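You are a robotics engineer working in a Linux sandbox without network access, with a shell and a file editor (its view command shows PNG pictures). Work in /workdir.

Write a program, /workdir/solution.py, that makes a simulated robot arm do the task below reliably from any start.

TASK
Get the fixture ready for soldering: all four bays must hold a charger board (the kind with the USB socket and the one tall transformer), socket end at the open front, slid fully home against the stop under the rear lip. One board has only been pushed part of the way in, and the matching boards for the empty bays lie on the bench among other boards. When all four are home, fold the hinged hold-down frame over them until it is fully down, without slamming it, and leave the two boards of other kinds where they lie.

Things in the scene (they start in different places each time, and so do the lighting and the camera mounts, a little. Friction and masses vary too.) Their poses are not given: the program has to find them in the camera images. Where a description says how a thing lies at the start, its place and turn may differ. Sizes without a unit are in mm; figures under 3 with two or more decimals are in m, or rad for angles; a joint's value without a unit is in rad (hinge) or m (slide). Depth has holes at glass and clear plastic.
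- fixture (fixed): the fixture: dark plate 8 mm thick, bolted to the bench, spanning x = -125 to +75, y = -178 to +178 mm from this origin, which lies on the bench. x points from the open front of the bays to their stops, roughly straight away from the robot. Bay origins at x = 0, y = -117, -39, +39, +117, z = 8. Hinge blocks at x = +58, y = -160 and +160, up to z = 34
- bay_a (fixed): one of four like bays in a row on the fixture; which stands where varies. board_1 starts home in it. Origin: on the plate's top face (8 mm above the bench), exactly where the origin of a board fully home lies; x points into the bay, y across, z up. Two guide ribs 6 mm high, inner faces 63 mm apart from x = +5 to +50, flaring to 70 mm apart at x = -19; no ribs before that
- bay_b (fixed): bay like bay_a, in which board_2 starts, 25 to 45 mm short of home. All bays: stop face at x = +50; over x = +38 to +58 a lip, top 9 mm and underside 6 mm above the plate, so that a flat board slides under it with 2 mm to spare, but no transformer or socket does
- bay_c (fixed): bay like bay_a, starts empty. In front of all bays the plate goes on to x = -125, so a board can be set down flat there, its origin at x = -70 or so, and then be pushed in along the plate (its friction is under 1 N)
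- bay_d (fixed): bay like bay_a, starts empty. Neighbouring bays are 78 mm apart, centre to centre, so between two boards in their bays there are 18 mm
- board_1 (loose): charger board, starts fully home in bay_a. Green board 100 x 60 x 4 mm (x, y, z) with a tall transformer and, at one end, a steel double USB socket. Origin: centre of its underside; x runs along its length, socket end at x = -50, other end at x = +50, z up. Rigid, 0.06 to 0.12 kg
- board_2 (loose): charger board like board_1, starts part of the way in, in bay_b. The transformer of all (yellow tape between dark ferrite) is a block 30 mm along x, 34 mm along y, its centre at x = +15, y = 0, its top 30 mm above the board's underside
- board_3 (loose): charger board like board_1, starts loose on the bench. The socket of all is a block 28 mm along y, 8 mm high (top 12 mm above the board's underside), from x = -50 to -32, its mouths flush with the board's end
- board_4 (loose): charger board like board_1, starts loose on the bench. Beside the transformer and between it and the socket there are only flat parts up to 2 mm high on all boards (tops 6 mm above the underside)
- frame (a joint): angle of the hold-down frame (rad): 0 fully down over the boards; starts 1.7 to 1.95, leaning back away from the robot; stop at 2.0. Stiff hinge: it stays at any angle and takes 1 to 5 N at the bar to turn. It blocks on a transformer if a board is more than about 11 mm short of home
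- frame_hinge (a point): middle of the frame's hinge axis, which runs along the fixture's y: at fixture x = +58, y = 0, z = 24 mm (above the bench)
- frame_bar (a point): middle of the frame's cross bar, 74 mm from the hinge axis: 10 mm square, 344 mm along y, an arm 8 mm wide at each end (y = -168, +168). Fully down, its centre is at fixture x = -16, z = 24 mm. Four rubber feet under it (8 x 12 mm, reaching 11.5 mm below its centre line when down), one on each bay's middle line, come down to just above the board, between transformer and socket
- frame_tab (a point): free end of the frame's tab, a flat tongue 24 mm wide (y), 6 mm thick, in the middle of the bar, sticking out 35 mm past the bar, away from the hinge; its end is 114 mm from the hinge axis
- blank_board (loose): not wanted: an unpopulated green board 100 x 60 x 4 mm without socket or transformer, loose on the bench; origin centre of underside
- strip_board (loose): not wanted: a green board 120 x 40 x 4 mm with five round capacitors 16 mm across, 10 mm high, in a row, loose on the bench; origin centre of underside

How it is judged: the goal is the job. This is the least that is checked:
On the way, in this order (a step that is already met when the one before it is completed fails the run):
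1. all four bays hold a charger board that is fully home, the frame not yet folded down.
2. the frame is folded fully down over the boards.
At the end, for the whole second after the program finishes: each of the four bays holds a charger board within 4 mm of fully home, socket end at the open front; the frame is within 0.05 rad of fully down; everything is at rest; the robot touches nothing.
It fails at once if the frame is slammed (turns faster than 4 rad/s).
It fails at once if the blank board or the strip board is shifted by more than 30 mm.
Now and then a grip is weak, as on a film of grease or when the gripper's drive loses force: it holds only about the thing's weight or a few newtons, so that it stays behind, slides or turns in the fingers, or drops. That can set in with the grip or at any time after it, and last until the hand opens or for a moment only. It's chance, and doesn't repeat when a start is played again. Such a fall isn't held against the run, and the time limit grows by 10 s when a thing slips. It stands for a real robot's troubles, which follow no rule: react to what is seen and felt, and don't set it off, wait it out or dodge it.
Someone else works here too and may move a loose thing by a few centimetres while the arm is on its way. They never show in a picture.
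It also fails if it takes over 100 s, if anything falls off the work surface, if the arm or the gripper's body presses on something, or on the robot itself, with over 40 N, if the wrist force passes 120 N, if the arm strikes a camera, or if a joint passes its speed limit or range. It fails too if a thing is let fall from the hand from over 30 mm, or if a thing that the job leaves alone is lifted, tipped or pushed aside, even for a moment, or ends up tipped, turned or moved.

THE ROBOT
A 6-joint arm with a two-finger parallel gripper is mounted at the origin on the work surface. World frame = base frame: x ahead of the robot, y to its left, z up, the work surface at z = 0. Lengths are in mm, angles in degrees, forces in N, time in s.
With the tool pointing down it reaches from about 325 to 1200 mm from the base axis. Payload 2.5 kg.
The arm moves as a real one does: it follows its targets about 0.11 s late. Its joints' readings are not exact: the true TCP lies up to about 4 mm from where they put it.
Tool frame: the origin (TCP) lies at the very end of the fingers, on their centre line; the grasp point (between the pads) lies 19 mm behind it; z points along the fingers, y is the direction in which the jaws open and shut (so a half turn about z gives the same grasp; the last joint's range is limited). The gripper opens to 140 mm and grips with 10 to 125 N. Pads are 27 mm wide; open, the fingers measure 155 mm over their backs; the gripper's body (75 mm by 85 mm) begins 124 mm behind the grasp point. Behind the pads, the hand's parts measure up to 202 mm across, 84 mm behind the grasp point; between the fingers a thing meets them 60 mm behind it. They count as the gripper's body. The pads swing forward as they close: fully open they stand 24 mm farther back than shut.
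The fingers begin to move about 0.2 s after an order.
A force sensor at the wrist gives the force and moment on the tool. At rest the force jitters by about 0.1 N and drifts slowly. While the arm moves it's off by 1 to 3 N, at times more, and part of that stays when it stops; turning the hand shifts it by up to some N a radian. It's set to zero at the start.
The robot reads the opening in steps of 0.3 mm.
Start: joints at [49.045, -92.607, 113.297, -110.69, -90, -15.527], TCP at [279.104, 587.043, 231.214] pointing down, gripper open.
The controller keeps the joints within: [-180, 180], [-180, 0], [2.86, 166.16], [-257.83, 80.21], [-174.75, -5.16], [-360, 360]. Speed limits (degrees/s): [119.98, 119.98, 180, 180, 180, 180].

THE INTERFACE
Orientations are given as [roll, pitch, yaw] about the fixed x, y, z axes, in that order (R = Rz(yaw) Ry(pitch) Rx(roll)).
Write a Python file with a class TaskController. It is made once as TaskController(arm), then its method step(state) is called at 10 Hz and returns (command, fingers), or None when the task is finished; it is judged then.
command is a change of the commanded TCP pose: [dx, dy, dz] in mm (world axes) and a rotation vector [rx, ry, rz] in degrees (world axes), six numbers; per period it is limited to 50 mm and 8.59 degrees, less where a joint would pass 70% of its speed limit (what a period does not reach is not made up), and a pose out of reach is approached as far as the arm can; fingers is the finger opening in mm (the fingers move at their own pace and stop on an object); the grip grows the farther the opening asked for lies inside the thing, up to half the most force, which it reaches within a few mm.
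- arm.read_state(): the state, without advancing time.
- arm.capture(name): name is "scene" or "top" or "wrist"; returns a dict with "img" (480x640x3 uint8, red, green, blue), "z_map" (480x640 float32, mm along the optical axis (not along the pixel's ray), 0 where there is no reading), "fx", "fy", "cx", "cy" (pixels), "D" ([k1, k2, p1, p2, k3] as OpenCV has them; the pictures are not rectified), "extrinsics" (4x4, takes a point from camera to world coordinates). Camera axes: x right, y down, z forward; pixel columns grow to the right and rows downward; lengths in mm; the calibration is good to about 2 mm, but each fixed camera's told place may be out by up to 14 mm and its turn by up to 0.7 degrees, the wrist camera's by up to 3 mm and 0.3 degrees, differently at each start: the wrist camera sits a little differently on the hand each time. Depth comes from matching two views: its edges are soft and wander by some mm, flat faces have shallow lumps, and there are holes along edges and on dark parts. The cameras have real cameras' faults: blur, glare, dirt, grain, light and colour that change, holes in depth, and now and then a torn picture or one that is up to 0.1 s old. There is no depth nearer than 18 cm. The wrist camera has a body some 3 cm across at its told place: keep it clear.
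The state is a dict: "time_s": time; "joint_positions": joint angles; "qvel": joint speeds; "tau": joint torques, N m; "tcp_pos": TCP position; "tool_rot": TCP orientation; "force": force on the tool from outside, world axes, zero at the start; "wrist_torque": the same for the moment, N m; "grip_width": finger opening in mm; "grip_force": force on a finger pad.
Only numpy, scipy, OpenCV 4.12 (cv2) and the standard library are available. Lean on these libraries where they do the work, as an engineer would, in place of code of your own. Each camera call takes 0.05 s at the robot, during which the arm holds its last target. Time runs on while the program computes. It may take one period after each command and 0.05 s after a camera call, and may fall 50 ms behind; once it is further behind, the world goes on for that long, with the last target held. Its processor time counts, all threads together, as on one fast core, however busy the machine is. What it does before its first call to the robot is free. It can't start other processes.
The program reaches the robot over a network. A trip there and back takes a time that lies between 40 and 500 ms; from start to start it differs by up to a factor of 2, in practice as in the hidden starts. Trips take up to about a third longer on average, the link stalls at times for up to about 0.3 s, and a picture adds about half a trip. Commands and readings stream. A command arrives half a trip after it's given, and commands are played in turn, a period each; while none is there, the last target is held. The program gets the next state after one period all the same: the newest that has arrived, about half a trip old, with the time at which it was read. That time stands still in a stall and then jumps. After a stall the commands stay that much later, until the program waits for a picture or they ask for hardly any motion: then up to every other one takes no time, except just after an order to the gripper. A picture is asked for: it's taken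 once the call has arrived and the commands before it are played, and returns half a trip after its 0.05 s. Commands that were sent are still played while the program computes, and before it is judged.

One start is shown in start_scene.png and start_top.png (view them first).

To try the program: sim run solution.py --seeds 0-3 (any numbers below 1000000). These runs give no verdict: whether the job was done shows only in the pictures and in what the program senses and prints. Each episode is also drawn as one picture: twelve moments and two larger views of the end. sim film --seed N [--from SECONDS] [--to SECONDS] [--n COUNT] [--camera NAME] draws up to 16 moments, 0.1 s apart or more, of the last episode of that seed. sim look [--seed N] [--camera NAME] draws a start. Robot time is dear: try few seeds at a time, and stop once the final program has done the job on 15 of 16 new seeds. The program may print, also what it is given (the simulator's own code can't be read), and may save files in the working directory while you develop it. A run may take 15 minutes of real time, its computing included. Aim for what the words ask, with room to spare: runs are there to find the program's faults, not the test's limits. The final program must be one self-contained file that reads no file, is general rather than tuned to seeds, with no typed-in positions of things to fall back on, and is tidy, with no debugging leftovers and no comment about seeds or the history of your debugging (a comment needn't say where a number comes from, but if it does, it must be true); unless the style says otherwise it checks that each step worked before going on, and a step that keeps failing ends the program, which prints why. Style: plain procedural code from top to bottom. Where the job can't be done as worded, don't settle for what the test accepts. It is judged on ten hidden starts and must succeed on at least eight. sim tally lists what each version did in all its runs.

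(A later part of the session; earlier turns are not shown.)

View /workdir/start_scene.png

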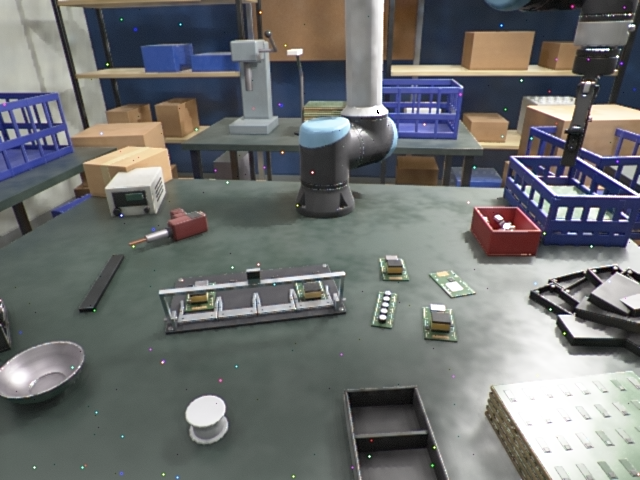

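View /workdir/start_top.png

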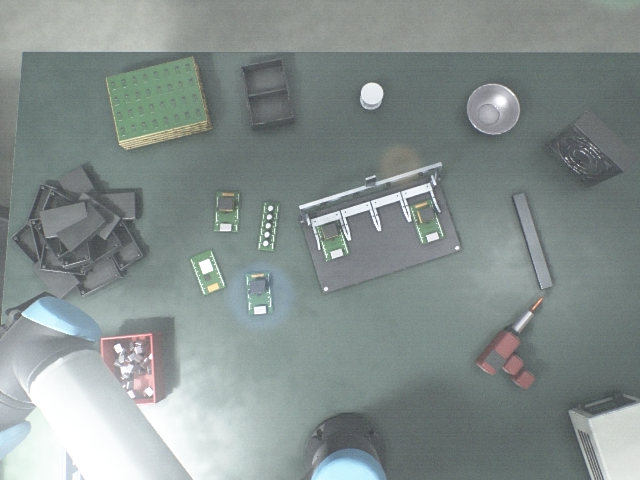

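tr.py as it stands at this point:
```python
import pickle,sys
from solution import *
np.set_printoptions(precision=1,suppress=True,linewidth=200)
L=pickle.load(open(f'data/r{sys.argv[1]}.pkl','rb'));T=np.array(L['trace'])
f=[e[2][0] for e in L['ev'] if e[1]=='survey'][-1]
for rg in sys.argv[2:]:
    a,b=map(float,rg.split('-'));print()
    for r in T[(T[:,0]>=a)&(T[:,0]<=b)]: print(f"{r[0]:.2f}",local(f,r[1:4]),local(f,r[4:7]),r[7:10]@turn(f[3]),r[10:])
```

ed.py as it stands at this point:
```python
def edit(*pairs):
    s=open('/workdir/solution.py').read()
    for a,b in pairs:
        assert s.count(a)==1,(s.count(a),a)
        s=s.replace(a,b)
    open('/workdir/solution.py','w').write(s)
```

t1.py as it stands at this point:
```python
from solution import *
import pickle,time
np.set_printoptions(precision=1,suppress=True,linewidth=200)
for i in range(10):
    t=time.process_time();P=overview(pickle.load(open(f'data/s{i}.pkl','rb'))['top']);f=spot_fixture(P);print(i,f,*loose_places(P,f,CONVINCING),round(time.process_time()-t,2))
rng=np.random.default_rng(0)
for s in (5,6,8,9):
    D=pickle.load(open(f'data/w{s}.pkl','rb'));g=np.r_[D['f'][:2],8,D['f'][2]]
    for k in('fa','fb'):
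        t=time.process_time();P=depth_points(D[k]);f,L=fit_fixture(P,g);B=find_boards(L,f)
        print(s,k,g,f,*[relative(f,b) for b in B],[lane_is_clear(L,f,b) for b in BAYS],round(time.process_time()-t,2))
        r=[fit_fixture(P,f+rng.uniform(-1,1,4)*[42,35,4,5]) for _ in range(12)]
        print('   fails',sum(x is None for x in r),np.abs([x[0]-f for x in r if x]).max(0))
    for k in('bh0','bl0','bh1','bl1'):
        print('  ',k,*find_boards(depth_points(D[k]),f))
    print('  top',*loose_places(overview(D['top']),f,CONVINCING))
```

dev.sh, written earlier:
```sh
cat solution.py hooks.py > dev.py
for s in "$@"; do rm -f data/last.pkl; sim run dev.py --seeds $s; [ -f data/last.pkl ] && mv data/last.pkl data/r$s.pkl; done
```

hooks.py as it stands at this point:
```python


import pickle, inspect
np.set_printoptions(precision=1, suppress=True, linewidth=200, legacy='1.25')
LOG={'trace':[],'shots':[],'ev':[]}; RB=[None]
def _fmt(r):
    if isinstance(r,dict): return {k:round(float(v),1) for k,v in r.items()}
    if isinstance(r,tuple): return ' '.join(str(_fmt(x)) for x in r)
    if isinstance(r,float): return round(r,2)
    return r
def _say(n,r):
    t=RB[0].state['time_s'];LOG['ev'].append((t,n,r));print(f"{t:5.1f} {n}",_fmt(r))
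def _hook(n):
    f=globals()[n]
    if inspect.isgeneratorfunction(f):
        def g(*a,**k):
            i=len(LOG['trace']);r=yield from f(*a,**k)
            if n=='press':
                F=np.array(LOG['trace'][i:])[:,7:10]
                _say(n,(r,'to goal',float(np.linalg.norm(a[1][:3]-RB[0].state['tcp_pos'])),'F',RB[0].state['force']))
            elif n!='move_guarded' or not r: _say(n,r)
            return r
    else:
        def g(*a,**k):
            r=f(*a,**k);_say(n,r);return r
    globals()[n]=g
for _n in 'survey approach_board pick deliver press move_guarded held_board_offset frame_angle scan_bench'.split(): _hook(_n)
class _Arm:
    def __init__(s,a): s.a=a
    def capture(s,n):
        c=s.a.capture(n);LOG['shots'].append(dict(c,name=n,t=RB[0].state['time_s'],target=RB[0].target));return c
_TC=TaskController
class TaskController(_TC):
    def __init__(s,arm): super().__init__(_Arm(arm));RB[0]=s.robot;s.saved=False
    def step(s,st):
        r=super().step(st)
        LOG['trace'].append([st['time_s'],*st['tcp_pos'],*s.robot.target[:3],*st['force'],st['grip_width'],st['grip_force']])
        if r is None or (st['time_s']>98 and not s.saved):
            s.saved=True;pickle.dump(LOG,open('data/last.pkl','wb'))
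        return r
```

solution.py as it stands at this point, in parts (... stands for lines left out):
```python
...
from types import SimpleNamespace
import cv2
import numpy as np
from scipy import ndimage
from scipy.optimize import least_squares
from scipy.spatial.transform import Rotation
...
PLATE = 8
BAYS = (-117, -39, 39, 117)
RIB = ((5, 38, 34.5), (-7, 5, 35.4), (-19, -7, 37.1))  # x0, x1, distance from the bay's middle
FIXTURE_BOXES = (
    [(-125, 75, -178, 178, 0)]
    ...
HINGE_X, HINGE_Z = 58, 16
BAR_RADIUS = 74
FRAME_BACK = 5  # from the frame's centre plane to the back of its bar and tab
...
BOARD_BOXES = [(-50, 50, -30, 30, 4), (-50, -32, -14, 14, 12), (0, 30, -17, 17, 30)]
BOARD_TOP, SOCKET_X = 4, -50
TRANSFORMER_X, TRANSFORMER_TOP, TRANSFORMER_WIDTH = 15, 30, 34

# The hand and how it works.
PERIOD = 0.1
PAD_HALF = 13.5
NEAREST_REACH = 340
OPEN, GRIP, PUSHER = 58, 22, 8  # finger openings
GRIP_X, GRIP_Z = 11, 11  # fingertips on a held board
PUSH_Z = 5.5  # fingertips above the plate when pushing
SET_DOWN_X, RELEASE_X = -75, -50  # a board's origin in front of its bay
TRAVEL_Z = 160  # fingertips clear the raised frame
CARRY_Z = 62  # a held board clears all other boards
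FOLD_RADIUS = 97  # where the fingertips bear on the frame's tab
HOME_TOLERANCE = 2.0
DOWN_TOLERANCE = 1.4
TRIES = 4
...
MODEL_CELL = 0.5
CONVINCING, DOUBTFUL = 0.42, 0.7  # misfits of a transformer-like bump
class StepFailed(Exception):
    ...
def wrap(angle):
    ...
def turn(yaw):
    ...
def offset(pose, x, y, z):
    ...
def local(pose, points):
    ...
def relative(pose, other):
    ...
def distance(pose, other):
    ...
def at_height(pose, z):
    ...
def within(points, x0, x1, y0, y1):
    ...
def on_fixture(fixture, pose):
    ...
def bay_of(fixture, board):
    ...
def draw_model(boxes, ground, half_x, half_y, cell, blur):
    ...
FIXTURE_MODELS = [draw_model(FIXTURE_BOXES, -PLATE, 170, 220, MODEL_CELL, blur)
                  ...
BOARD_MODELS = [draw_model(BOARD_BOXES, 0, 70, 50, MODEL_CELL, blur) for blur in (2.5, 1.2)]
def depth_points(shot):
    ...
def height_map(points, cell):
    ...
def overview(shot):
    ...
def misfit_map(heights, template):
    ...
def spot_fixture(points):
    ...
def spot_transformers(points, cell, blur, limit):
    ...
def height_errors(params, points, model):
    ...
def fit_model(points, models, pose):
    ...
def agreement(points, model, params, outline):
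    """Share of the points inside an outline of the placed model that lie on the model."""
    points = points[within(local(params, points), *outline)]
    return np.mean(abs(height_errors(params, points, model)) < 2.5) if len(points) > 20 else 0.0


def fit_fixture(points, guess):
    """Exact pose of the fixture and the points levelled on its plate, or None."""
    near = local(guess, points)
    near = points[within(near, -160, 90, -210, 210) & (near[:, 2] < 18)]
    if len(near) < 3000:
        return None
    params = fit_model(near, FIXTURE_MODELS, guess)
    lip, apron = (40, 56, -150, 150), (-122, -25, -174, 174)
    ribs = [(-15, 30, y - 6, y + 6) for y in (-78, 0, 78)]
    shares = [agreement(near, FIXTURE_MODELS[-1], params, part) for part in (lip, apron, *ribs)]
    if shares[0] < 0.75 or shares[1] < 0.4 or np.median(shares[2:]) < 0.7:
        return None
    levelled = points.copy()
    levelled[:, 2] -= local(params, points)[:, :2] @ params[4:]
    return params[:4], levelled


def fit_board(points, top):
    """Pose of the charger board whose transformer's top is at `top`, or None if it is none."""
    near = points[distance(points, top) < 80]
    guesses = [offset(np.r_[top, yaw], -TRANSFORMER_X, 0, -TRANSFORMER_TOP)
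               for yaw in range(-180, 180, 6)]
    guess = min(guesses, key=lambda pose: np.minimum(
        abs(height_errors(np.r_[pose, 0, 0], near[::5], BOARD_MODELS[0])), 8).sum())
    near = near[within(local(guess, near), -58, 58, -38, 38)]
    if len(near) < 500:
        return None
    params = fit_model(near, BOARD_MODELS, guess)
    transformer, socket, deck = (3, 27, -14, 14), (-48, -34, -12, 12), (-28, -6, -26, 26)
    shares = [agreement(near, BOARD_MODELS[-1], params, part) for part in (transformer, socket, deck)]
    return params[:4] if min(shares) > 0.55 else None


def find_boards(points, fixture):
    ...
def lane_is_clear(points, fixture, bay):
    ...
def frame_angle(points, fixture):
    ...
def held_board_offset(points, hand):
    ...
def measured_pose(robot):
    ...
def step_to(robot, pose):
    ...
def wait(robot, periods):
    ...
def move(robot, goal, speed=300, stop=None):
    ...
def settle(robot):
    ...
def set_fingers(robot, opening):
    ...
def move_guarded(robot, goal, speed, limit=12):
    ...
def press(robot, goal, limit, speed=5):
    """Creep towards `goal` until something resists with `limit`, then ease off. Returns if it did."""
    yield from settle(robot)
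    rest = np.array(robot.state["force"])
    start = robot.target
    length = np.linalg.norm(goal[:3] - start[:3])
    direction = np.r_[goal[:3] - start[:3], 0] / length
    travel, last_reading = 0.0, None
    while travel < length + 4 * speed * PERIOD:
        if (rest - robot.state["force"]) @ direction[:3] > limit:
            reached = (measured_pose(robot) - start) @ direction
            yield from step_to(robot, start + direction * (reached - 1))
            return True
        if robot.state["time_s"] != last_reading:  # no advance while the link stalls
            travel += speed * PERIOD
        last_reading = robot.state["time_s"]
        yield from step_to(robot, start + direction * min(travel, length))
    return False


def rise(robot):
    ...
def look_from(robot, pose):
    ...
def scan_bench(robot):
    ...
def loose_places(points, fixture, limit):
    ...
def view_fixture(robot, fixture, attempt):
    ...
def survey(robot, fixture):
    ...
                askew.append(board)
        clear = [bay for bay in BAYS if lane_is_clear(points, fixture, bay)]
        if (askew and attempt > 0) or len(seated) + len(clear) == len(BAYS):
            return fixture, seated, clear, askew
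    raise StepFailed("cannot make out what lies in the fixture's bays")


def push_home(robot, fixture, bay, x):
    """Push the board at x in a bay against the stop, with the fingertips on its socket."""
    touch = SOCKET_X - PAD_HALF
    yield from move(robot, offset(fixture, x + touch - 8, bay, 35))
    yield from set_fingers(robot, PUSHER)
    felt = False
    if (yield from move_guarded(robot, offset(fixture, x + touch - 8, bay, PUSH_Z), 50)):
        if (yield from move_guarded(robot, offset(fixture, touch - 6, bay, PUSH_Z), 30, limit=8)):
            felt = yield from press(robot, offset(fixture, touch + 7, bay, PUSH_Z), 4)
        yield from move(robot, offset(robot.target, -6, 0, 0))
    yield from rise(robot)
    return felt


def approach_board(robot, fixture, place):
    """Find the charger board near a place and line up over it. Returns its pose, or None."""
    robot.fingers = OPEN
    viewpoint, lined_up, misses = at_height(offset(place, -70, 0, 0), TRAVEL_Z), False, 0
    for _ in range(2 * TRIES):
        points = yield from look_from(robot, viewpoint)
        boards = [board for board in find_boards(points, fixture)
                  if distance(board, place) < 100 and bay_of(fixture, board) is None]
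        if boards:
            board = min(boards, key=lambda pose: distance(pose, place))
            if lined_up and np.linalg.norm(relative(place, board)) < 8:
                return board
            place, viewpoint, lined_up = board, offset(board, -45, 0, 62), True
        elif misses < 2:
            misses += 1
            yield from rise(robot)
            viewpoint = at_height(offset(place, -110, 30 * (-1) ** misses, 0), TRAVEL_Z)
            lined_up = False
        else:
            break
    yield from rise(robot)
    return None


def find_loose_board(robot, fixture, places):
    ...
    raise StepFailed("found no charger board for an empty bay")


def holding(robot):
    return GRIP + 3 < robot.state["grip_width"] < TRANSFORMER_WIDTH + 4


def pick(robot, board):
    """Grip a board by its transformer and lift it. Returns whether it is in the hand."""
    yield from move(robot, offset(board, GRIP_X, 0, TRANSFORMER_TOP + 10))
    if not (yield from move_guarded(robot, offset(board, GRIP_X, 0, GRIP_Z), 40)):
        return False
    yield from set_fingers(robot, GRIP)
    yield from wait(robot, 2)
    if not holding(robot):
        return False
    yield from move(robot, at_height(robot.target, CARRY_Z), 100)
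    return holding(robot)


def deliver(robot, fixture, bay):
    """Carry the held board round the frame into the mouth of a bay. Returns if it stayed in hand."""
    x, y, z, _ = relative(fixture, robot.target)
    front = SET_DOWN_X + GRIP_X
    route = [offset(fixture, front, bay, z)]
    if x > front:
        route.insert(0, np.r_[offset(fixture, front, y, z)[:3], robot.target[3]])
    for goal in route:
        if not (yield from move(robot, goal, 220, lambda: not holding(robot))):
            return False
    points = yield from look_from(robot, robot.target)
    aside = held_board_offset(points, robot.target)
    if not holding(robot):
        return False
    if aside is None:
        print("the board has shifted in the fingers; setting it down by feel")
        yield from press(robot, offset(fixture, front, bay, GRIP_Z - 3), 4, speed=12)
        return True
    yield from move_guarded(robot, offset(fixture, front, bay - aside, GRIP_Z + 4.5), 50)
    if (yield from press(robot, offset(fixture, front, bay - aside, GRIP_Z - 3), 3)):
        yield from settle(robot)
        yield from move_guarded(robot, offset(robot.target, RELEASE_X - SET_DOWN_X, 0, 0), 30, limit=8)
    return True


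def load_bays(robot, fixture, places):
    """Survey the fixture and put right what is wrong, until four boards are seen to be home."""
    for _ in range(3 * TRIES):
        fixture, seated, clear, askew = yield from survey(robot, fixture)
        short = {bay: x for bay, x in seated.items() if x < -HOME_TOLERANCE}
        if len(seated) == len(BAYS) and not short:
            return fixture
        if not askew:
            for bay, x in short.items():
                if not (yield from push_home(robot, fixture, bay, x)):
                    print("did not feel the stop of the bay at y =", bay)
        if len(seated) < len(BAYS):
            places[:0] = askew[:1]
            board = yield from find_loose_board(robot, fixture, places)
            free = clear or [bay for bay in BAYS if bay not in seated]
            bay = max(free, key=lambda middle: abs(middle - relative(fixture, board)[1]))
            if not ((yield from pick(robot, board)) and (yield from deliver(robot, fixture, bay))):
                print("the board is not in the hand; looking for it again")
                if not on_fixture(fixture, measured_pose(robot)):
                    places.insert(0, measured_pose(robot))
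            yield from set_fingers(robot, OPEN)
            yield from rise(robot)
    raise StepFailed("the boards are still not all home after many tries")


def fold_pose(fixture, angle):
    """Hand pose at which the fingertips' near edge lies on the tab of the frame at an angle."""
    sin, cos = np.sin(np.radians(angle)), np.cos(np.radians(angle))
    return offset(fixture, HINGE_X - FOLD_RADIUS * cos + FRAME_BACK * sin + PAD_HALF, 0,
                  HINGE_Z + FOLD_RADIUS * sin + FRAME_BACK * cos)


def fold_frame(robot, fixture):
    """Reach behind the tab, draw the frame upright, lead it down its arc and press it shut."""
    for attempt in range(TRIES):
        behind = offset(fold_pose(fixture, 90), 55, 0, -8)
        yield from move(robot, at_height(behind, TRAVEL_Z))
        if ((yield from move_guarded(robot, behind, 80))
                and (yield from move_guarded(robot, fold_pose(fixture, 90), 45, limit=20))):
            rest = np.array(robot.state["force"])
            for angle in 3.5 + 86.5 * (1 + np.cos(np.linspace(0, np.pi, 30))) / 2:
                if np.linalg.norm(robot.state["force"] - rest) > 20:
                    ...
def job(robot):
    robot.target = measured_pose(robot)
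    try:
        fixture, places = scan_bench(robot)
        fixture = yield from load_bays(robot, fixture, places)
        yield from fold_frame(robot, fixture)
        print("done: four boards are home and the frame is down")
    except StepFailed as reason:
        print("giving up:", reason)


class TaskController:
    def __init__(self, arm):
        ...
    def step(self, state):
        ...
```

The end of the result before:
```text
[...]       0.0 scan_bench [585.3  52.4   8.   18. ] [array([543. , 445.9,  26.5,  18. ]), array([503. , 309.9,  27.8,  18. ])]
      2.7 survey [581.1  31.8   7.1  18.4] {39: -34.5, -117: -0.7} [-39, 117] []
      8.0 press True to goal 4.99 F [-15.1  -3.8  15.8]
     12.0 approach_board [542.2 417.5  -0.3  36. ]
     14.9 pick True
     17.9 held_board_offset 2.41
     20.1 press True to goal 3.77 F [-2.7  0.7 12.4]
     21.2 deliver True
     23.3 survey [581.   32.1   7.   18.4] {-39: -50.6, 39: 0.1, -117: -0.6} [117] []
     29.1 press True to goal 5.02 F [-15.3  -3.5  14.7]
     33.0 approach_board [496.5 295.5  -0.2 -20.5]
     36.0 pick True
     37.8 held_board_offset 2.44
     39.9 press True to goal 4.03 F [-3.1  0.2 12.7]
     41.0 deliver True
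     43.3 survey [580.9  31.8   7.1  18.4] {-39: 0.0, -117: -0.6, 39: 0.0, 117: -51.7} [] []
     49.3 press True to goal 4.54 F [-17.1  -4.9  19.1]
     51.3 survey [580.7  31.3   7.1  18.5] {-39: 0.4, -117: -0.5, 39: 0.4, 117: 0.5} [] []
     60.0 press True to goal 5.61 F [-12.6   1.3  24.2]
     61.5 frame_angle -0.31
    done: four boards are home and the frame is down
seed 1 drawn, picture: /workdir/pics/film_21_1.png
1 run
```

```bash
cd /workdir; cat > an.py <<'E'
import pickle,sys
import solution as S
from solution import *
np.set_printoptions(precision=1,suppress=True,linewidth=200,legacy='1.25')
L=pickle.load(open(f'data/r{sys.argv[1]}.pkl','rb'));T=np.array(L['trace'])
F=np.linalg.norm(T[:,7:10],axis=1);k=(F==ndimage.maximum_filter(F,9))&(F>8);print('peaks',[(round(a,1),round(b)) for a,b in zip(T[k,0],F[k])])
print('shots',[round(c['t'],1) for c in L['shots']])
f=[e[2][0] for e in L['ev'] if e[1]=='survey'][-1]
ag=S.agreement
def a2(*a):
    r=ag(*a);print(round(r,2),end=' ');return r
S.agreement=a2
rows=[]
for rg in sys.argv[2:]:
  a,b=map(float,rg.split('-'))
  for c in L['shots']:
    if a<=c['t']<=b and c['name']=='wrist':
        P=depth_points(c);print('\n',c['t'],end=': ');v=fit_fixture(P,f);g,Q=v if v else (f,P)
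        print('|',end=' ');B=find_boards(Q,g);print(g if v else None,*[relative(g,b) for b in B],[lane_is_clear(Q,g,b) for b in BAYS])
        H=np.zeros((480,640,3),'u1');q=local(c['target'],P);k=P[:,2]<110;ij=np.round(np.c_[280-q[k,0]*1.3,320-q[k,1]*1.3]).astype(int);ok=((ij>=0)&(ij<[480,640])).all(1)
        H[ij[ok,0],ij[ok,1]]=cv2.applyColorMap(np.clip((P[k,2][ok]+5)*5,0,255).astype('u1')[:,None],cv2.COLORMAP_TURBO)[:,0]
        rows.append(np.hstack([c['img'][...,::-1],cv2.dilate(H,np.ones((2,2)))]))
if rows: cv2.imwrite('m.png',np.vstack(rows))
E
python3 an.py 0 0-6
```

View /workdir/m.png

```text
peaks [(10.5, 19), (16.5, 15), (22.4, 11), (32.0, 39), (45.1, 19), (54.4, 23), (65.1, 21)]
shots [0.0, 3.0, 4.2, 5.4, 13.1, 14.4, 20.2, 25.7, 34.9, 37.2, 42.6, 48.4, 56.1, 66.7]

 3.025: 0.97 0.87 0.91 0.94 0.85 | 1.0 1.0 1.0 1.0 0.0 0.99 0.0 0.0 0.96 [621.4 -29.3   8.2  -1.8] [-0.8 39.7  0.   0.3] [True, True, False, False]

 4.1833: 0.98 0.88 0.92 0.95 0.89 | 1.0 0.0 1.0 1.0 1.0 1.0 0.0 0.0 0.63 0.0 0.0 0.94 0.28 0.03 0.77 [621.4 -28.7   7.8  -1.8] [-0.8 39.4 -0.1 -0.2] [True, True, False, False]

 5.4167: 0.98 0.86 0.94 0.87 0.87 | 0.99 1.0 1.0 1.0 1.0 0.99 0.0 0.02 0.98 0.0 0.0 0.52 0.0 0.0 0.98 [621.5 -29.5   8.1  -2. ] [-1.1 40.2  0.1  0.9] [-25.5 118.7  -0.1  -0.1] [True, True, False, False]
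```

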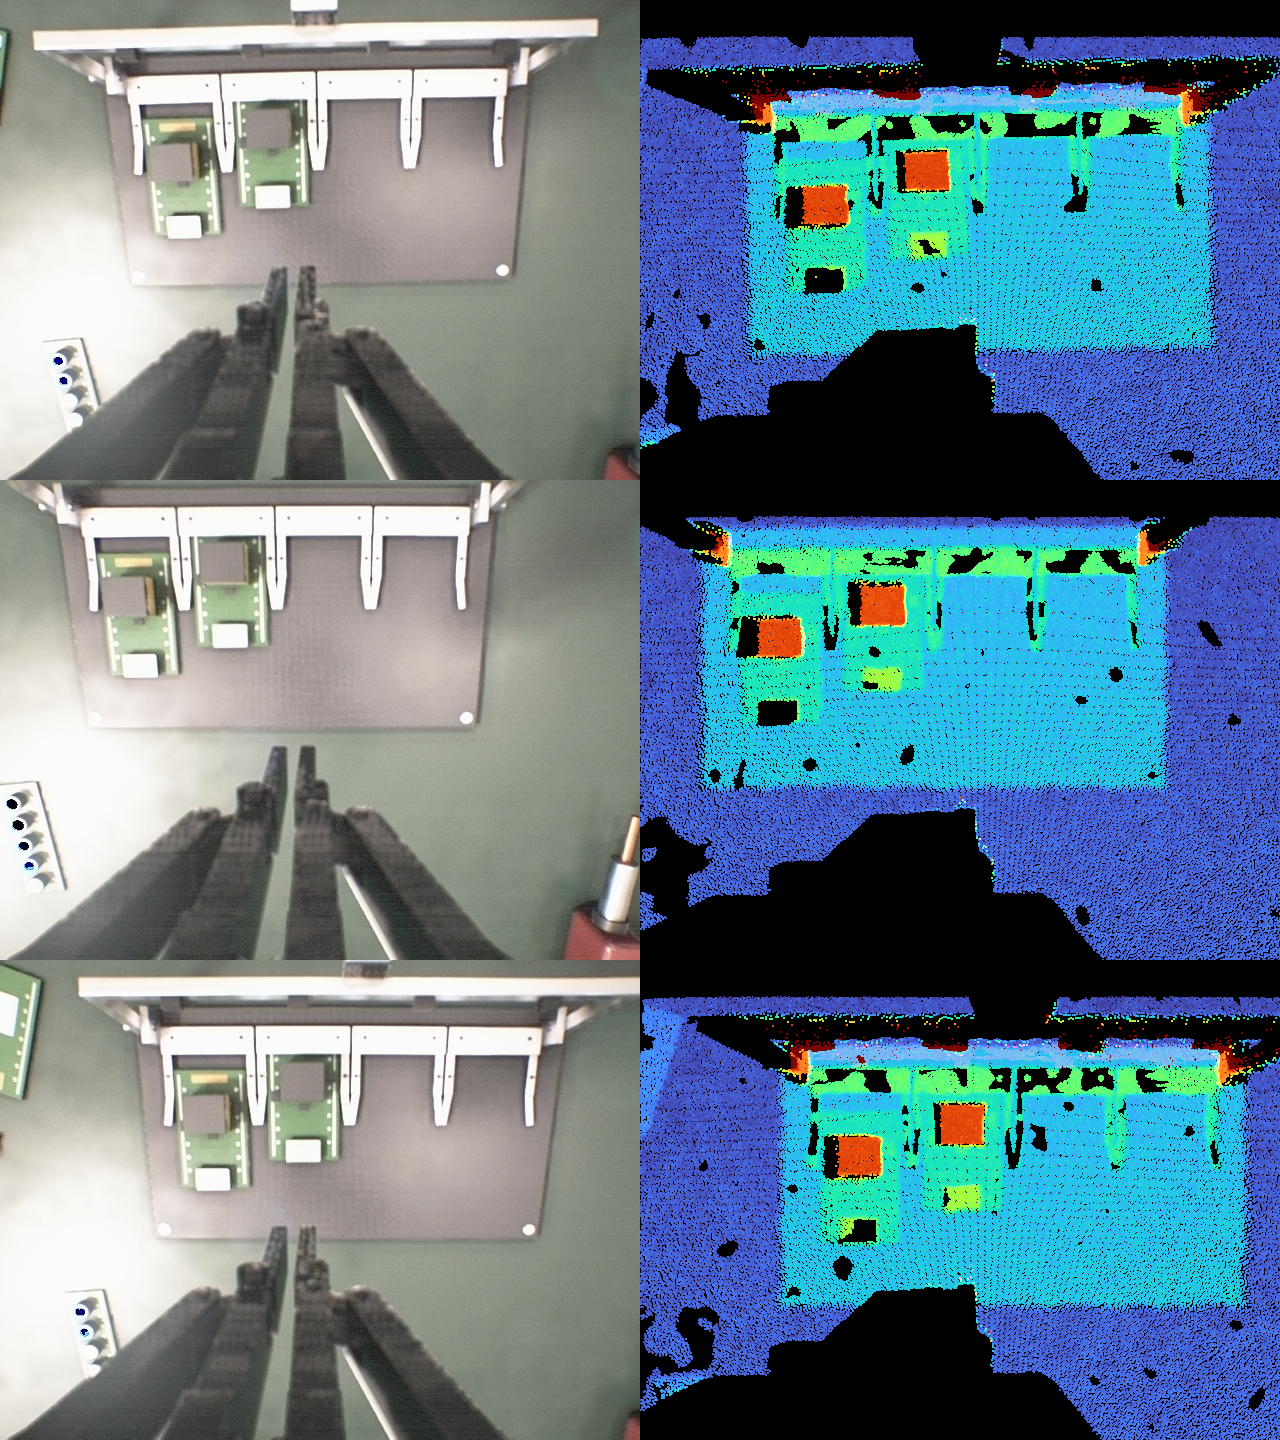

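```bash
cd /workdir; python3 tr.py 0 31.2-32.6; python3 - <<'E'
from ed import edit
edit(('''    """Share of the points inside an outline of the placed model that lie on the model."""''','''    """Share of the points inside an outline that lie on the placed model; NaN if it is not seen."""'''),
("if len(points) > 20 else 0.0","if len(points) > 20 else np.nan"),
('''    lip, apron = (40, 56, -150, 150), (-122, -25, -174, 174)
    ribs = [(-15, 30, y - 6, y + 6) for y in (-78, 0, 78)]
    shares = [agreement(near, FIXTURE_MODELS[-1], params, part) for part in (lip, apron, *ribs)]
    if shares[0] < 0.75 or shares[1] < 0.4 or np.median(shares[2:]) < 0.7:
        return None
''','''    edges = [(-132, -118, -170, 170), (-120, 30, -185, -171), (-120, 30, 171, 185)]
    lip = (40, 56, -150, 150)
    ribs = [(-15, 30, y - 6, y + 6) for y in (-78, 0, 78)]
    shares = np.array([agreement(near, FIXTURE_MODELS[-1], params, part)
                       for part in (*edges, lip, *ribs)])
    if np.sum(shares > 0.75) < 3 or np.sum(shares < 0.65) > 2:  # glare can blank the bright parts
        return None
'''),
('''    transformer, socket, deck = (3, 27, -14, 14), (-48, -34, -12, 12), (-28, -6, -26, 26)
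    shares = [agreement(near, BOARD_MODELS[-1], params, part) for part in (transformer, socket, deck)]
    return params[:4] if min(shares) > 0.55 else None''','''    transformer, deck, tail = (3, 27, -14, 14), (-28, -6, -26, 26), (-48, -34, -27, 27)
    shares = [agreement(near, BOARD_MODELS[-1], params, part) for part in (transformer, deck, tail)]
    return params[:4] if all(share > 0.6 for share in shares) else None'''))
E
cat > t4.py <<'E'
import pickle,sys
import solution as S
from solution import *
np.set_printoptions(precision=1,suppress=True,linewidth=200,legacy='1.25')
ag=S.agreement
def a2(*a):
    r=ag(*a)
    if a[1] is FIXTURE_MODELS[-1]: print(round(r,2),end=' ')
    return r
S.agreement=a2
for s in (0,1,3):
  L=pickle.load(open(f'data/r{s}.pkl','rb'))
  E=[e for e in L['ev'] if e[1]=='survey']
  for e in (E[0],E[-1]):
    c=[c for c in L['shots'] if c['t']==e[0]][0];f=e[2][0];P=depth_points(c);q=local(f,P)
    for nm,k in (('all',np.ones(len(P),bool)),('blank',~((q[:,2]>4.8)&(q[:,2]<14))&~within(q,38,58,-160,160))):
        v=fit_fixture(P[k],f+[20,-15,1,3])
        if v: print(s,nm,v[0]-f,*sorted([relative(v[0],b) for b in find_boards(v[1],v[0])],key=lambda b:b[1]))
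        else: print('FAIL')
E
python3 t4.py
```

```text

31.23 [ -63.1 -117.5    5.4] [ -60.9 -117.5    5.4] [ 0.7 -0.2  0.2] [8.  0.1]
31.33 [ -62.6 -117.4    5.4] [ -60.4 -117.5    5.4] [ 0.4 -0.5  0.4] [8.  0.1]
31.43 [ -62.1 -117.4    5.4] [ -59.9 -117.5    5.4] [ 0.3 -0.9  0.4] [8.  0.1]
31.53 [ -61.6 -117.4    5.4] [ -59.4 -117.5    5.4] [ 0.6 -0.5  0.5] [8.  0.1]
31.63 [ -61.2 -117.4    5.4] [ -58.9 -117.5    5.4] [-3.5  0.2  3.9] [8.  2.1]
31.73 [ -61.  -117.4    5.3] [ -62.  -117.5    5.4] [-10.3   0.7  11. ] [8.  5.5]
31.83 [ -60.9 -117.4    5.2] [ -65.  -117.5    5.4] [-17.1   1.   17.4] [8.  8.8]
31.93 [ -60.7 -117.4    5.2] [ -68.  -117.5    5.4] [-24.    1.2  24.2] [ 8.  12.2]
32.03 [ -60.7 -117.4    5.1] [ -68.  -117.5   11. ] [-27.1   1.8  28.5] [ 8. 14.]
32.13 [ -61.5 -117.4    5.4] [ -68.  -117.5   26.8] [ 0.8 -0.3  0.2] [8. 0.]
32.23 [ -63.9 -117.4    5.4] [ -68.  -117.5   50.6] [ 0.7 -0.5 -0.2] [8. 0.]
32.33 [ -66.8 -117.4    5.5] [ -68.  -117.5   78.6] [ 0.2 -1.  -1.5] [8. 0.]
32.43 [ -68.1 -117.3    9.2] [ -68.  -117.5  106.6] [ 0.1 -1.4 -1.4] [8. 0.]
32.53 [ -68.4 -117.3   20.9] [ -68.  -117.5  130.4] [ 0.4  0.1 -1.6] [8. 0.]
0.94 0.89 0.95 0.98 0.93 0.86 0.87 0 all [-0.1  0.   0.   0. ] [-1.1 40.  -0.   0.8] [-25.2 118.6  -0.2  -0.2]
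0.93 0.89 0.94 nan 0.89 0.8 0.81 0 blank [ 0. -0. -0.  0.] [-1.1 39.9 -0.1  1. ] [-25.2 118.2  -0.3  -0.3]
0.95 0.96 0.96 0.97 0.94 0.83 0.83 0 all [-0.  -0.3  0.   0.1] [   0.6 -117.4   -0.2    0.1] [  0.2 -38.8  -0.2   0.3] [-0.4 39.7 -0.3  0.2] [  1.  118.6  -0.4   0.3]
0.95 0.97 0.94 nan 0.93 0.72 0.75 0 blank [-0.1 -0.5 -0.   0.1] [   0.8 -116.7   -0.3    0.8] [  0.4 -38.5  -0.3   0.2] [-0.2 39.7 -0.3  0.2] [  1.  118.4  -0.5  -0.5]
0.89 0.92 0.87 0.99 0.95 0.95 0.93 1 all [ 0.  -0.2  0.   0. ] [  -0.6 -116.8   -0.1    0.2] [-34.4  38.9  -0.1   0.3] [ -0.1 278.7  -8.2 -38.5]
0.9 0.88 0.9 nan 0.89 0.92 0.87 1 blank [-0.  0. -0. -0.] [  -0.4 -116.3   -0.2    0.9] [-34.4  38.6  -0.2   0.4] [ -0.4 278.   -8.2 -38.7]
0.95 0.91 0.95 0.97 0.93 0.89 0.95 1 all [ 0.   0.4 -0.  -0.1] [  -0.5 -117.1    0.    -0.1] [  0.3 -39.6  -0.1  -0.1] [ 0.2 39.4 -0.1 -0.1] [  0.2 117.5  -0.2  -0.9]
0.95 0.91 0.95 nan 0.9 0.86 0.92 1 blank [ 0.   0.5 -0.1 -0. ] [  -0.7 -116.5   -0.1    0.3] [  0.4 -39.6  -0.2  -0.2] [ 0.2 39.2 -0.2 -0.2] [  0.3 117.3  -0.2  -1.7]
0.89 0.96 0.89 0.98 0.94 0.96 0.94 3 all [ 0.   0.3  0.  -0. ] [ -36.  -117.4    0.     0.1] [-1.1 39.  -0.  -0.3]
0.88 0.95 0.9 nan 0.88 0.96 0.9 3 blank [ 0.1  0.4  0.  -0. ] [ -35.8 -117.4   -0.1    0.3] [-1.1 38.7 -0.1 -0.8]
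0.94 0.96 0.94 0.99 0.94 0.97 0.94 3 all [-0.2 -0.2 -0.   0. ] [   0.3 -117.5   -0.1    0.2] [  0.2 -39.   -0.1   0. ] [-0.1 39.1 -0.2 -0.2] [  0.7 117.9  -0.1  -0.1]
0.94 0.95 0.94 nan 0.92 0.94 0.92 3 blank [-0.  -0.1 -0.1 -0. ] [   0.1 -117.1   -0.2    1.2] [  0.2 -39.1  -0.2  -0. ] [-0.5 38.8 -0.2 -0.5] [  0.3 117.3  -0.2  -0.4]
```

```bash
cd /workdir; python3 - <<'E'
from ed import edit
s=open('solution.py').read()
a=s.index("    travel, last_reading = 0.0, None");b=s.index("def rise(")
edit((s[a:b],'''    travel = 0.0
    for _ in range(int(3 * length / (speed * PERIOD))):
        reached = (measured_pose(robot) - start) @ direction
        if (rest - robot.state["force"]) @ direction[:3] > limit:
            yield from step_to(robot, start + direction * (reached - 1))
            return True
        if reached > length - 0.3:
            break
        # A short lead over the last reading keeps the force low even if the link stalls.
        travel = min(travel + speed * PERIOD, reached + 3 * speed * PERIOD, length)
        yield from step_to(robot, start + direction * travel)
    return False


'''),
('''    near = local(guess, points)
    near = points[within(near, -160, 90, -210, 210) & (near[:, 2] < 18)]
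    if len(near) < 3000:
        return None
    params = fit_model(near, FIXTURE_MODELS, guess)
''','''    params = guess
    for models in (FIXTURE_MODELS[:1], FIXTURE_MODELS[1:]):
        near = points[within(local(params, points), -160, 90, -210, 210) & (points[:, 2] < PLATE + 18)]
        if len(near) < 3000:
            return None
        params = fit_model(near, models, params[:4])
'''),
("for part in (*edges, lip, *ribs)])","for part in (lip, *ribs, *edges)])"),
("    if np.sum(shares > 0.75) < 3 or np.sum(shares < 0.65) > 2:  # glare can blank the bright parts\n","    # Glare can blank the bright parts, so only what is seen counts against the fit.\n    if shares[0] < 0.7 or np.sum(shares < 0.65) > 2 or np.sum(shares > 0.75) < 3:\n"))
E
python3 t1.py | grep fails; bash dev.sh 2 4 5 9
```

```text
   fails 0 [0.2 0.2 0.  0.1]
   fails 0 [0.2 0.4 0.  0.1]
   fails 0 [0.1 0.3 0.  0.1]
   fails 0 [0.1 0.1 0.  0.1]
   fails 0 [0.2 0.2 0.  0. ]
   fails 1 [0.2 0.2 0.  0.1]
   fails 0 [0.1 0.2 0.1 0. ]
   fails 0 [0.1 0.2 0.  0. ]
seed 2: ran (65.81 s, 2.7 s of it while the program computed)
  peaks (forces smoothed over 0.04 s; joint_speed as a share of its limit): {'wrist_N': 23.98, 'joint_speed': 0.53}; upsets: ['board_3 was moved 19 mm at 2.0 s']
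  printed:
      0.0 scan_bench [598.9 -16.6   8.    3. ] [array([411.9, 198.3,  30.4,   3. ]), array([631.9, 262.3,  28.2,   3. ])]
      3.0 survey [579.6 -22.4   7.3   5.2] {-39: -0.6, 39: -36.1} [-117, 117] []
      8.7 press True to goal 4.33 F [-14.7  -2.   12.9]
     12.9 approach_board [401.6 167.1  -0.8  45.5]
     16.0 pick True
     17.9 held_board_offset -0.6
     20.6 press True to goal 3.37 F [-2.3  0.9 15. ]
     21.8 deliver True
     24.2 survey [579.6 -22.5   7.2   5.3] {-39: -0.7, -117: -51.1, 39: 0.1} [117] []
     30.5 press True to goal 4.14 F [-13.2  -1.   11.9]
     34.6 approach_board [602.3 264.6  -0.3 -26.7]
     37.6 pick True
     39.4 held_board_offset -0.69
     41.9 press True to goal 3.68 F [-2.5  0.2 17.8]
     43.1 deliver True
     45.4 survey [579.3 -22.5   7.3   5.4] {-39: -0.6, -117: 0.3, 39: 0.1, 117: -50.9} [] []
     51.7 press True to goal 4.03 F [-10.1  -1.5   9.9]
     53.7 survey [579.3 -22.6   7.3   5.4] {-117: 0.2, -39: -0.4, 39: 0.3, 117: 0.7} [] []
     62.7 press True to goal 5.47 F [-7.2  1.3 13.9]
     64.2 frame_angle -0.38
    done: four boards are home and the frame is down
seed 2 drawn, picture: /workdir/pics/film_22_2.png
1 run
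seed 4: ran (62.13 s, 2.87 s of it while the program computed)
  peaks (forces smoothed over 0.04 s; joint_speed as a share of its limit): {'wrist_N': 22.96, 'joint_speed': 0.57}
  printed:
      0.0 scan_bench [510.7 -29.9   8.   -3. ] [array([381.8, 370.2,  28.6,  -3. ]), array([629.8, 242.2,  28.8,  -3. ])]
      2.9 survey [500.7 -39.3   4.9  -1.6] {-39: -1.1, -117: -35.5} [39, 117] []
      8.2 press True to goal 7.33 F [-13.4   2.4  13.9]
     12.8 approach_board [369.3 362.   -2.6 -15.5]
     15.9 pick True
     17.9 held_board_offset 0.4
     20.2 press True to goal 3.86 F [-2.2  1.5 15. ]
     21.3 deliver True
     23.4 survey [500.3 -38.9   4.8  -1.6] {-39: -0.9, -117: 0.3, 39: -51.2} [117] []
     28.8 press True to goal 6.6 F [-16.6   1.3  18. ]
     32.6 approach_board [614.1 224.4  -2.7  34.4]
     35.5 pick True
     37.5 held_board_offset 0.31
     40.0 press True to goal 3.53 F [-2.9  1.1 15.6]
     41.1 deliver True
     43.4 survey [500.2 -38.9   4.9  -1.6] {-39: -0.8, -117: 0.7, 39: -0.2, 117: -50.9} [] []
     49.0 press True to goal 6.16 F [-15.6   0.6  16.9]
     51.0 survey [500.1 -38.7   4.9  -1.4] {-117: 0.2, -39: -0.9, 39: 0.4, 117: 0.4} [] []
     59.1 press True to goal 7.71 F [-9.1  4.  20.1]
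     60.6 frame_angle -0.39
    done: four boards are home and the frame is down
seed 4 drawn, picture: /workdir/pics/film_23_4.png
1 run
seed 5: ran (65.1 s, 2.55 s of it while the program computed)
  peaks (forces smoothed over 0.04 s; joint_speed as a share of its limit): {'wrist_N': 31.2, 'joint_speed': 0.49}
  printed:
      0.0 scan_bench [572.3 -23.9   8.    3. ] [array([573. , 332.3,  29. ,   3. ]), array([549. , 476.3,  30.1,   3. ])]
      3.0 survey [570.2 -28.4   7.4   1.8] {-39: -40.6, 117: -0.4} [-117, 39] []
      7.7 press True to goal 8.44 F [-16.3  -0.2  16.6]
     11.9 approach_board [558.5 337.4  -0.2 -27.5]
     14.9 pick True
     18.0 held_board_offset -1.02
     20.3 press True to goal 3.54 F [-1.7  1.4 15.2]
     21.4 deliver True
     23.7 survey [570.1 -28.5   7.5   1.9] {-39: 0.0, -117: -51.9, 117: -0.1} [39] []
     29.0 press True to goal 8.41 F [-16.6   0.4  16.1]
     33.8 approach_board [538.3 466.6  -0.4  28. ]
     36.9 pick True
     39.8 held_board_offset -1.06
     42.2 press True to goal 3.13 F [-1.9  0.4 14.5]
     43.3 deliver True
     45.4 survey [569.9 -28.5   7.6   1.7] {-39: 0.3, -117: 0.3, 39: -50.5, 117: -0.3} [] []
     50.6 press True to goal 8.2 F [-12.3  -0.8  12.6]
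     52.3 survey [569.8 -28.6   7.6   1.8] {-117: 0.4, -39: 0.4, 39: 0.7, 117: 0.1} [] []
     61.9 press True to goal 5.1 F [-10.6   2.3  21.3]
     63.5 frame_angle -0.45
    done: four boards are home and the frame is down
seed 5 drawn, picture: /workdir/pics/film_24_5.png
1 run
seed 9: ran (65.59 s, 3.02 s of it while the program computed)
  peaks (forces smoothed over 0.04 s; joint_speed as a share of its limit): {'wrist_N': 28.43, 'joint_speed': 0.51}; upsets: ['board_3 was moved 22 mm at 17.3 s']
  printed:
      0.0 scan_bench [598.5 -79.8   8.   12. ] [array([528.5, 454.9,  29.6,  12. ]), array([656.5, 282.9,  30. ,  12. ])]
      3.1 survey [577.  -96.3   7.5   9.1] {-39: -31.5, 117: -1.0} [-117, 39] []
      7.9 press True to goal 7.11 F [-15.7  -1.8  13.3]
     12.7 approach_board [498.2 436.9   0.1  11.6]
     15.8 pick True
     19.7 held_board_offset -1.29
     21.8 press True to goal 3.9 F [-2.2  1.5 13.4]
     22.9 deliver True
     25.2 survey [577.  -96.2   7.4   9.2] {-39: -0.4, -117: -50.8, 117: -0.8} [39] []
     30.8 press True to goal 7.17 F [-16.4  -0.8  13.7]
     35.1 approach_board [602.2 252.2  -0.1  28.7]
     38.2 pick True
     40.7 held_board_offset -1.01
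     43.1 press True to goal 3.1 F [-0.8  0.4  3.2]
     44.2 deliver True
     46.3 survey [576.8 -96.7   7.5   9. ] {-117: 0.5, 39: -50.4, -39: -0.2, 117: -0.5} [] []
     51.6 press True to goal 6.98 F [-14.2  -2.5  13.3]
     53.3 survey [576.8 -96.2   7.5   9.2] {-39: -0.2, 39: -0.0, -117: 0.1, 117: -0.4} [] []
     62.4 press True to goal 5.19 F [-11.2   3.6  22.1]
     64.0 frame_angle -0.37
    done: four boards are home and the frame is down
seed 9 drawn, picture: /workdir/pics/film_25_9.png
1 run
```

```bash
cd /workdir; python3 - <<'E'
from ed import edit
s=open('solution.py').read()
def sec(a,b): return s[s.index(a):s.index(b)]
edit((sec("def push_home(","def approach_board("),'''def push_home(robot, fixture, bay, x):
    """Push the board at x in a bay by its socket. Returns whether the stop was felt."""
    home = offset(fixture, SOCKET_X - PAD_HALF, bay, PUSH_Z)
    yield from move(robot, offset(home, x - 8, 0, 10))
    blocked = yield from press(robot, offset(home, x - 8, 0, 0), 4, speed=8)
    felt = (not blocked
            and (yield from move_guarded(robot, offset(home, -6, 0, 0), 30, limit=8))
            and (yield from press(robot, offset(home, 7, 0, 0), 4)))
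    if not blocked:
        yield from move(robot, offset(robot.target, -6, 0, 0))
    yield from rise(robot)
    return felt


'''),
(sec("def pick(","def fold_pose("),'''def pick(robot, board):
    """Grip a board by its transformer and lift it. Returns whether it is in the hand."""
    yield from move(robot, offset(board, GRIP_X, 0, TRANSFORMER_TOP + 10))
    yield from move(robot, offset(board, GRIP_X, 0, TRANSFORMER_TOP + 1))
    if (yield from press(robot, offset(board, GRIP_X, 0, TRANSFORMER_TOP - 7), 4, speed=8)):
        return False
    if not (yield from move_guarded(robot, offset(board, GRIP_X, 0, GRIP_Z), 25)):
        return False
    yield from set_fingers(robot, GRIP)
    yield from wait(robot, 2)
    if not holding(robot):
        return False
    yield from move(robot, at_height(robot.target, CARRY_Z), 100)
    return holding(robot)


def carry(robot, fixture, bay):
    """Carry the held board round the frame to the front of a bay. Returns if it is still held."""
    x, y, z, _ = relative(fixture, robot.target)
    front = SET_DOWN_X + GRIP_X
    route = [offset(fixture, front, bay, z)]
    if x > front:
        route.insert(0, np.r_[offset(fixture, front, y, z)[:3], robot.target[3]])
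    for goal in route:
        if not (yield from move(robot, goal, 220, lambda: not holding(robot))):
            return False
    yield from settle(robot)
    return holding(robot)


def set_down(robot, fixture, bay):
    """Lower the held board onto the plate and, if it sits true, slide its nose between the ribs."""
    aside = held_board_offset(depth_points(robot.arm.capture("wrist")), robot.target)
    spot = offset(fixture, SET_DOWN_X + GRIP_X, bay - (aside or 0), GRIP_Z)
    if aside is not None and (yield from move_guarded(robot, offset(spot, 0, 0, 4.5), 50)):
        if (yield from press(robot, offset(spot, 0, 0, -3), 3)):
            yield from settle(robot)
            mouth = offset(robot.target, RELEASE_X - SET_DOWN_X, 0, 0)
            yield from move_guarded(robot, mouth, 30, limit=8)
        return
    print("the board has shifted in the fingers; setting it down by feel")
    yield from press(robot, spot, 3, speed=8)
    if robot.target[2] > spot[2] + 3 and holding(robot):
        robot.fingers = LIGHT_GRIP  # lets a tilted board swing flat as it is lowered further
        yield from wait(robot, 2)
        yield from press(robot, spot, 12, speed=10)


def load_bays(robot, fixture, places):
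    """Survey the fixture and put right what is wrong, until four boards are seen to be home."""
    for _ in range(2 * TRIES):
        fixture, seated, clear, askew = yield from survey(robot, fixture)
        short = {bay: x for bay, x in seated.items() if x < -HOME_TOLERANCE}
        if len(seated) == len(BAYS) and not short:
            return fixture
        if not askew:
            for bay, x in short.items():
                if not (yield from push_home(robot, fixture, bay, x)):
                    print("did not feel the stop of the bay at y =", bay)
        if len(seated) < len(BAYS):
            board = yield from find_loose_board(robot, fixture, askew or places)
            free = clear or [bay for bay in BAYS if bay not in seated]
            bay = max(free, key=lambda middle: abs(middle - relative(fixture, board)[1]))
            if (yield from pick(robot, board)) and (yield from carry(robot, fixture, bay)):
                yield from set_down(robot, fixture, bay)
            else:
                print("the board is not in the hand; looking for it again")
                if not on_fixture(fixture, measured_pose(robot)):
                    places.insert(0, measured_pose(robot))
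            yield from set_fingers(robot, OPEN)
            yield from rise(robot)
    raise StepFailed("the boards are still not all home after many tries")


'''),
("OPEN, GRIP, PUSHER = 58, 22, 8","OPEN, LIGHT_GRIP, GRIP, PUSHER = 58, 33, 22, 8"),
("        fixture = yield from load_bays(","        places.sort(key=lambda place: distance(place, fixture))\n        fixture = yield from load_bays("))
E
cat > inject.py <<'E'

# test-only faults
_cnt={'pick':0}
_pick,_carry=pick,carry
def pick(robot,board):
    _cnt['pick']+=1;f=FAULTS.get(_cnt['pick'],('',))
    if f[0]=='moved': board=offset(board,0,25,0)
    if f[0]=='tilt':
        ax=turn(board[3])@[0,1,0]*f[1]/8
        yield from move(robot, offset(board, GRIP_X, 0, 45))
        for _ in range(8): yield [0,0,0,*ax],OPEN
        yield from move(robot, offset(board, GRIP_X-3, 0, 15),30)
        yield from set_fingers(robot,GRIP);yield from wait(robot,2)
        yield from move(robot, at_height(robot.target, CARRY_Z), 100)
        for _ in range(8): yield [0,0,0,*(-ax)],GRIP
        return True
    g=_pick(robot,board)
    try:
        while True:
            c,w=next(g)
            if f[0]=='stay' and w==GRIP and robot.target[2]<50: w=36
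            yield c,w
    except StopIteration as e: return e.value
def carry(robot,fixture,bay):
    f=FAULTS.get(_cnt['pick'],('',));g=_carry(robot,fixture,bay);n=0
    try:
        while True:
            c,w=next(g)
            if f[0]=='drop' and relative(fixture,robot.target)[1]<f[1] and n<3: n+=1;w=36
            yield c,w
    except StopIteration as e: return e.value
E
sed -i 's/pick deliver press/pick carry set_down press/' hooks.py
cat > inj.sh <<'E'
(cat solution.py hooks.py; echo "FAULTS=$2"; cat inject.py) > dev_inject.py
rm -f data/last.pkl; sim run dev_inject.py --seeds $1; [ -f data/last.pkl ] && mv data/last.pkl data/r$1.pkl
E
bash inj.sh 6 "{1:('tilt',25),2:('moved',),3:('stay',)}"; bash inj.sh 7 "{1:('drop',120)}"
```

```text
seed 6: stopped at 100.01 s: out of time (100.01 s, 5.33 s of it while the program computed)
  peaks (forces smoothed over 0.04 s; joint_speed as a share of its limit): {'wrist_N': 31.11, 'joint_speed': 0.62}
  printed:
      0.0 scan_bench [603.5 -32.9   8.    9. ] [array([418.1, 350.6,  27.3,   9. ]), array([598.1, 346.6,  26.4,   9. ])]
      3.0 survey [596.1 -35.4   9.4   8.2] {-39: -1.5, 117: -43.2} [-117, 39] []
      6.2 press False to goal 0.07 F [ 0.2 -0.2  0.2]
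      9.8 press True to goal 5.5 F [-11.9  -1.7  12.5]
     13.8 approach_board [593.5 332.5   1.8  46.9]
     22.2 carry True
     22.2 held_board_offset None
    the board has shifted in the fingers; setting it down by feel
     24.9 press True to goal 25.19 F [ 0.2  1.6 11.6]
     33.2 press False to goal 0.67 F [-1.3  0.9  9.2]
     33.2 set_down None
     35.5 survey [596.1 -35.5   9.3   8.2] {-117: -75.9, -39: -0.7, 117: -0.0} [39] []
     38.8 press False to goal 0.07 F [ 0.2 -0.2  0.1]
     43.3 press True to goal 6.08 F [-10.4  -0.8   9.2]
     48.3 approach_board [410.9 358.7   2.1 -41.1]
     50.8 press True to goal 2.16 F [-5.4 -3.  30.3]
     50.8 pick False
    the board is not in the hand; looking for it again
     53.2 survey [596.  -35.7   9.4   8.2] {-39: -0.9, -117: -0.1, 117: 0.3} [39] []
     57.2 approach_board [412.1 359.2   2.1 -41. ]
     60.0 press False to goal 0.11 F [ 0.5 -0.4  0.1]
     63.2 pick True
     63.4 carry False
    the board is not in the hand; looking for it again
     66.1 survey [596.  -35.4   9.4   8.3] {-117: -0.1, -39: -0.9, 117: 0.4} [39] []
     70.2 approach_board [412.1 359.2   2.1 -40.9]
     73.0 press False to goal 0.12 F [ 0.1 -0.5  0.1]
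     74.7 pick True
     76.7 carry True
     76.7 held_board_offset -0.64
     78.8 press True to goal 4.06 F [-3.   0.3 18.1]
     80.0 set_down None
     82.0 survey [596.2 -35.6   9.4   8.3] {-39: -0.8, -117: -0.1, 39: -51.6, 117: -0.2} [] []
     85.2 press False to goal 0.07 F [ 0.3 -0.1 -0.2]
     89.0 press True to goal 5.62 F [-14.1  -1.4  14.1]
     90.7 survey [595.9 -35.3   9.5   8.2] {-39: -0.7, -117: -0.1, 39: 0.1, 117: 0.0} [] []
seed 6 drawn, picture: /workdir/pics/film_26_6.png
1 run
seed 7: ran (99.48 s, 4.84 s of it while the program computed)
  peaks (forces smoothed over 0.04 s; joint_speed as a share of its limit): {'wrist_N': 25.25, 'joint_speed': 0.57}
  printed:
      0.0 scan_bench [536.9 -32.9   8.   -6. ] [array([519.3, 312. ,  29. ,  -6. ]), array([675.3, 244. ,  25.3,  -6. ])]
      2.9 survey [521.9 -30.5   9.7  -5.9] {-117: -0.5, 39: -35.8} [-39, 117] []
      6.0 press False to goal 0.15 F [-0.2 -0.4 -0. ]
      9.4 press True to goal 5.2 F [-14.7   1.4  14.6]
     13.9 approach_board [661.6 255.3   2.2 -63.6]
     16.8 press False to goal 0.18 F [-0.1 -0.4  0. ]
     18.5 pick True
     20.9 carry False
    the board is not in the hand; looking for it again
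     23.0 survey [521.8 -29.9   9.5  -5.9] {-117: -0.2, 39: -0.1} [-39, 117] [array([453.8,  31. ,  10.7, 153.2])]
     31.6 approach_board [428.4  44.1  10.4 -24. ]
     34.4 press False to goal 0.12 F [-0.  -0.4 -0. ]
     36.1 pick True
     37.1 carry True
     37.1 held_board_offset 1.05
     39.0 press True to goal 5.22 F [-0.1  0.6  6.4]
     40.1 set_down None
     42.2 survey [521.9 -30.1   9.6  -6. ] {-117: -0.0, -39: -51.1, 39: 0.3} [117] []
     45.9 press False to goal 0.24 F [ 0.  -0.4  0.1]
     50.1 press True to goal 5.56 F [-13.9   1.3  14.1]
     54.2 approach_board [501.3 304.3   1.6  21.4]
     57.1 press False to goal 0.11 F [-0.1 -0.4  0. ]
     58.8 pick False
    the board is not in the hand; looking for it again
     61.3 survey [521.7 -30.3   9.6  -6. ] {-117: -0.1, -39: 0.6, 39: 0.0} [117] []
     64.8 approach_board [501.  304.8   1.5  21.6]
     67.8 press False to goal 0.09 F [ 0.1 -0.5  0.1]
     69.5 pick True
     71.1 carry True
     71.1 held_board_offset 1.03
     73.6 press True to goal 3.17 F [-2.8 -0.1 15.8]
     74.8 set_down None
     77.1 survey [521.8 -30.3   9.7  -6. ] {-117: 0.1, 39: 0.2, -39: 0.5, 117: -52.1} [] []
     80.4 press False to goal 0.08 F [ 0.2 -0.1  0.1]
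     84.6 press True to goal 4.81 F [-12.1   0.5  12.6]
     86.6 survey [521.7 -30.    9.7  -5.9] {-117: 0.2, 39: 0.3, -39: 0.4, 117: 0.4} [] []
     96.3 press True to goal 3.02 F [-9.3  2.5 18.8]
     97.8 frame_angle -0.43
    done: four boards are home and the frame is down
seed 7 drawn, picture: /workdir/pics/film_27_7.png
1 run
```

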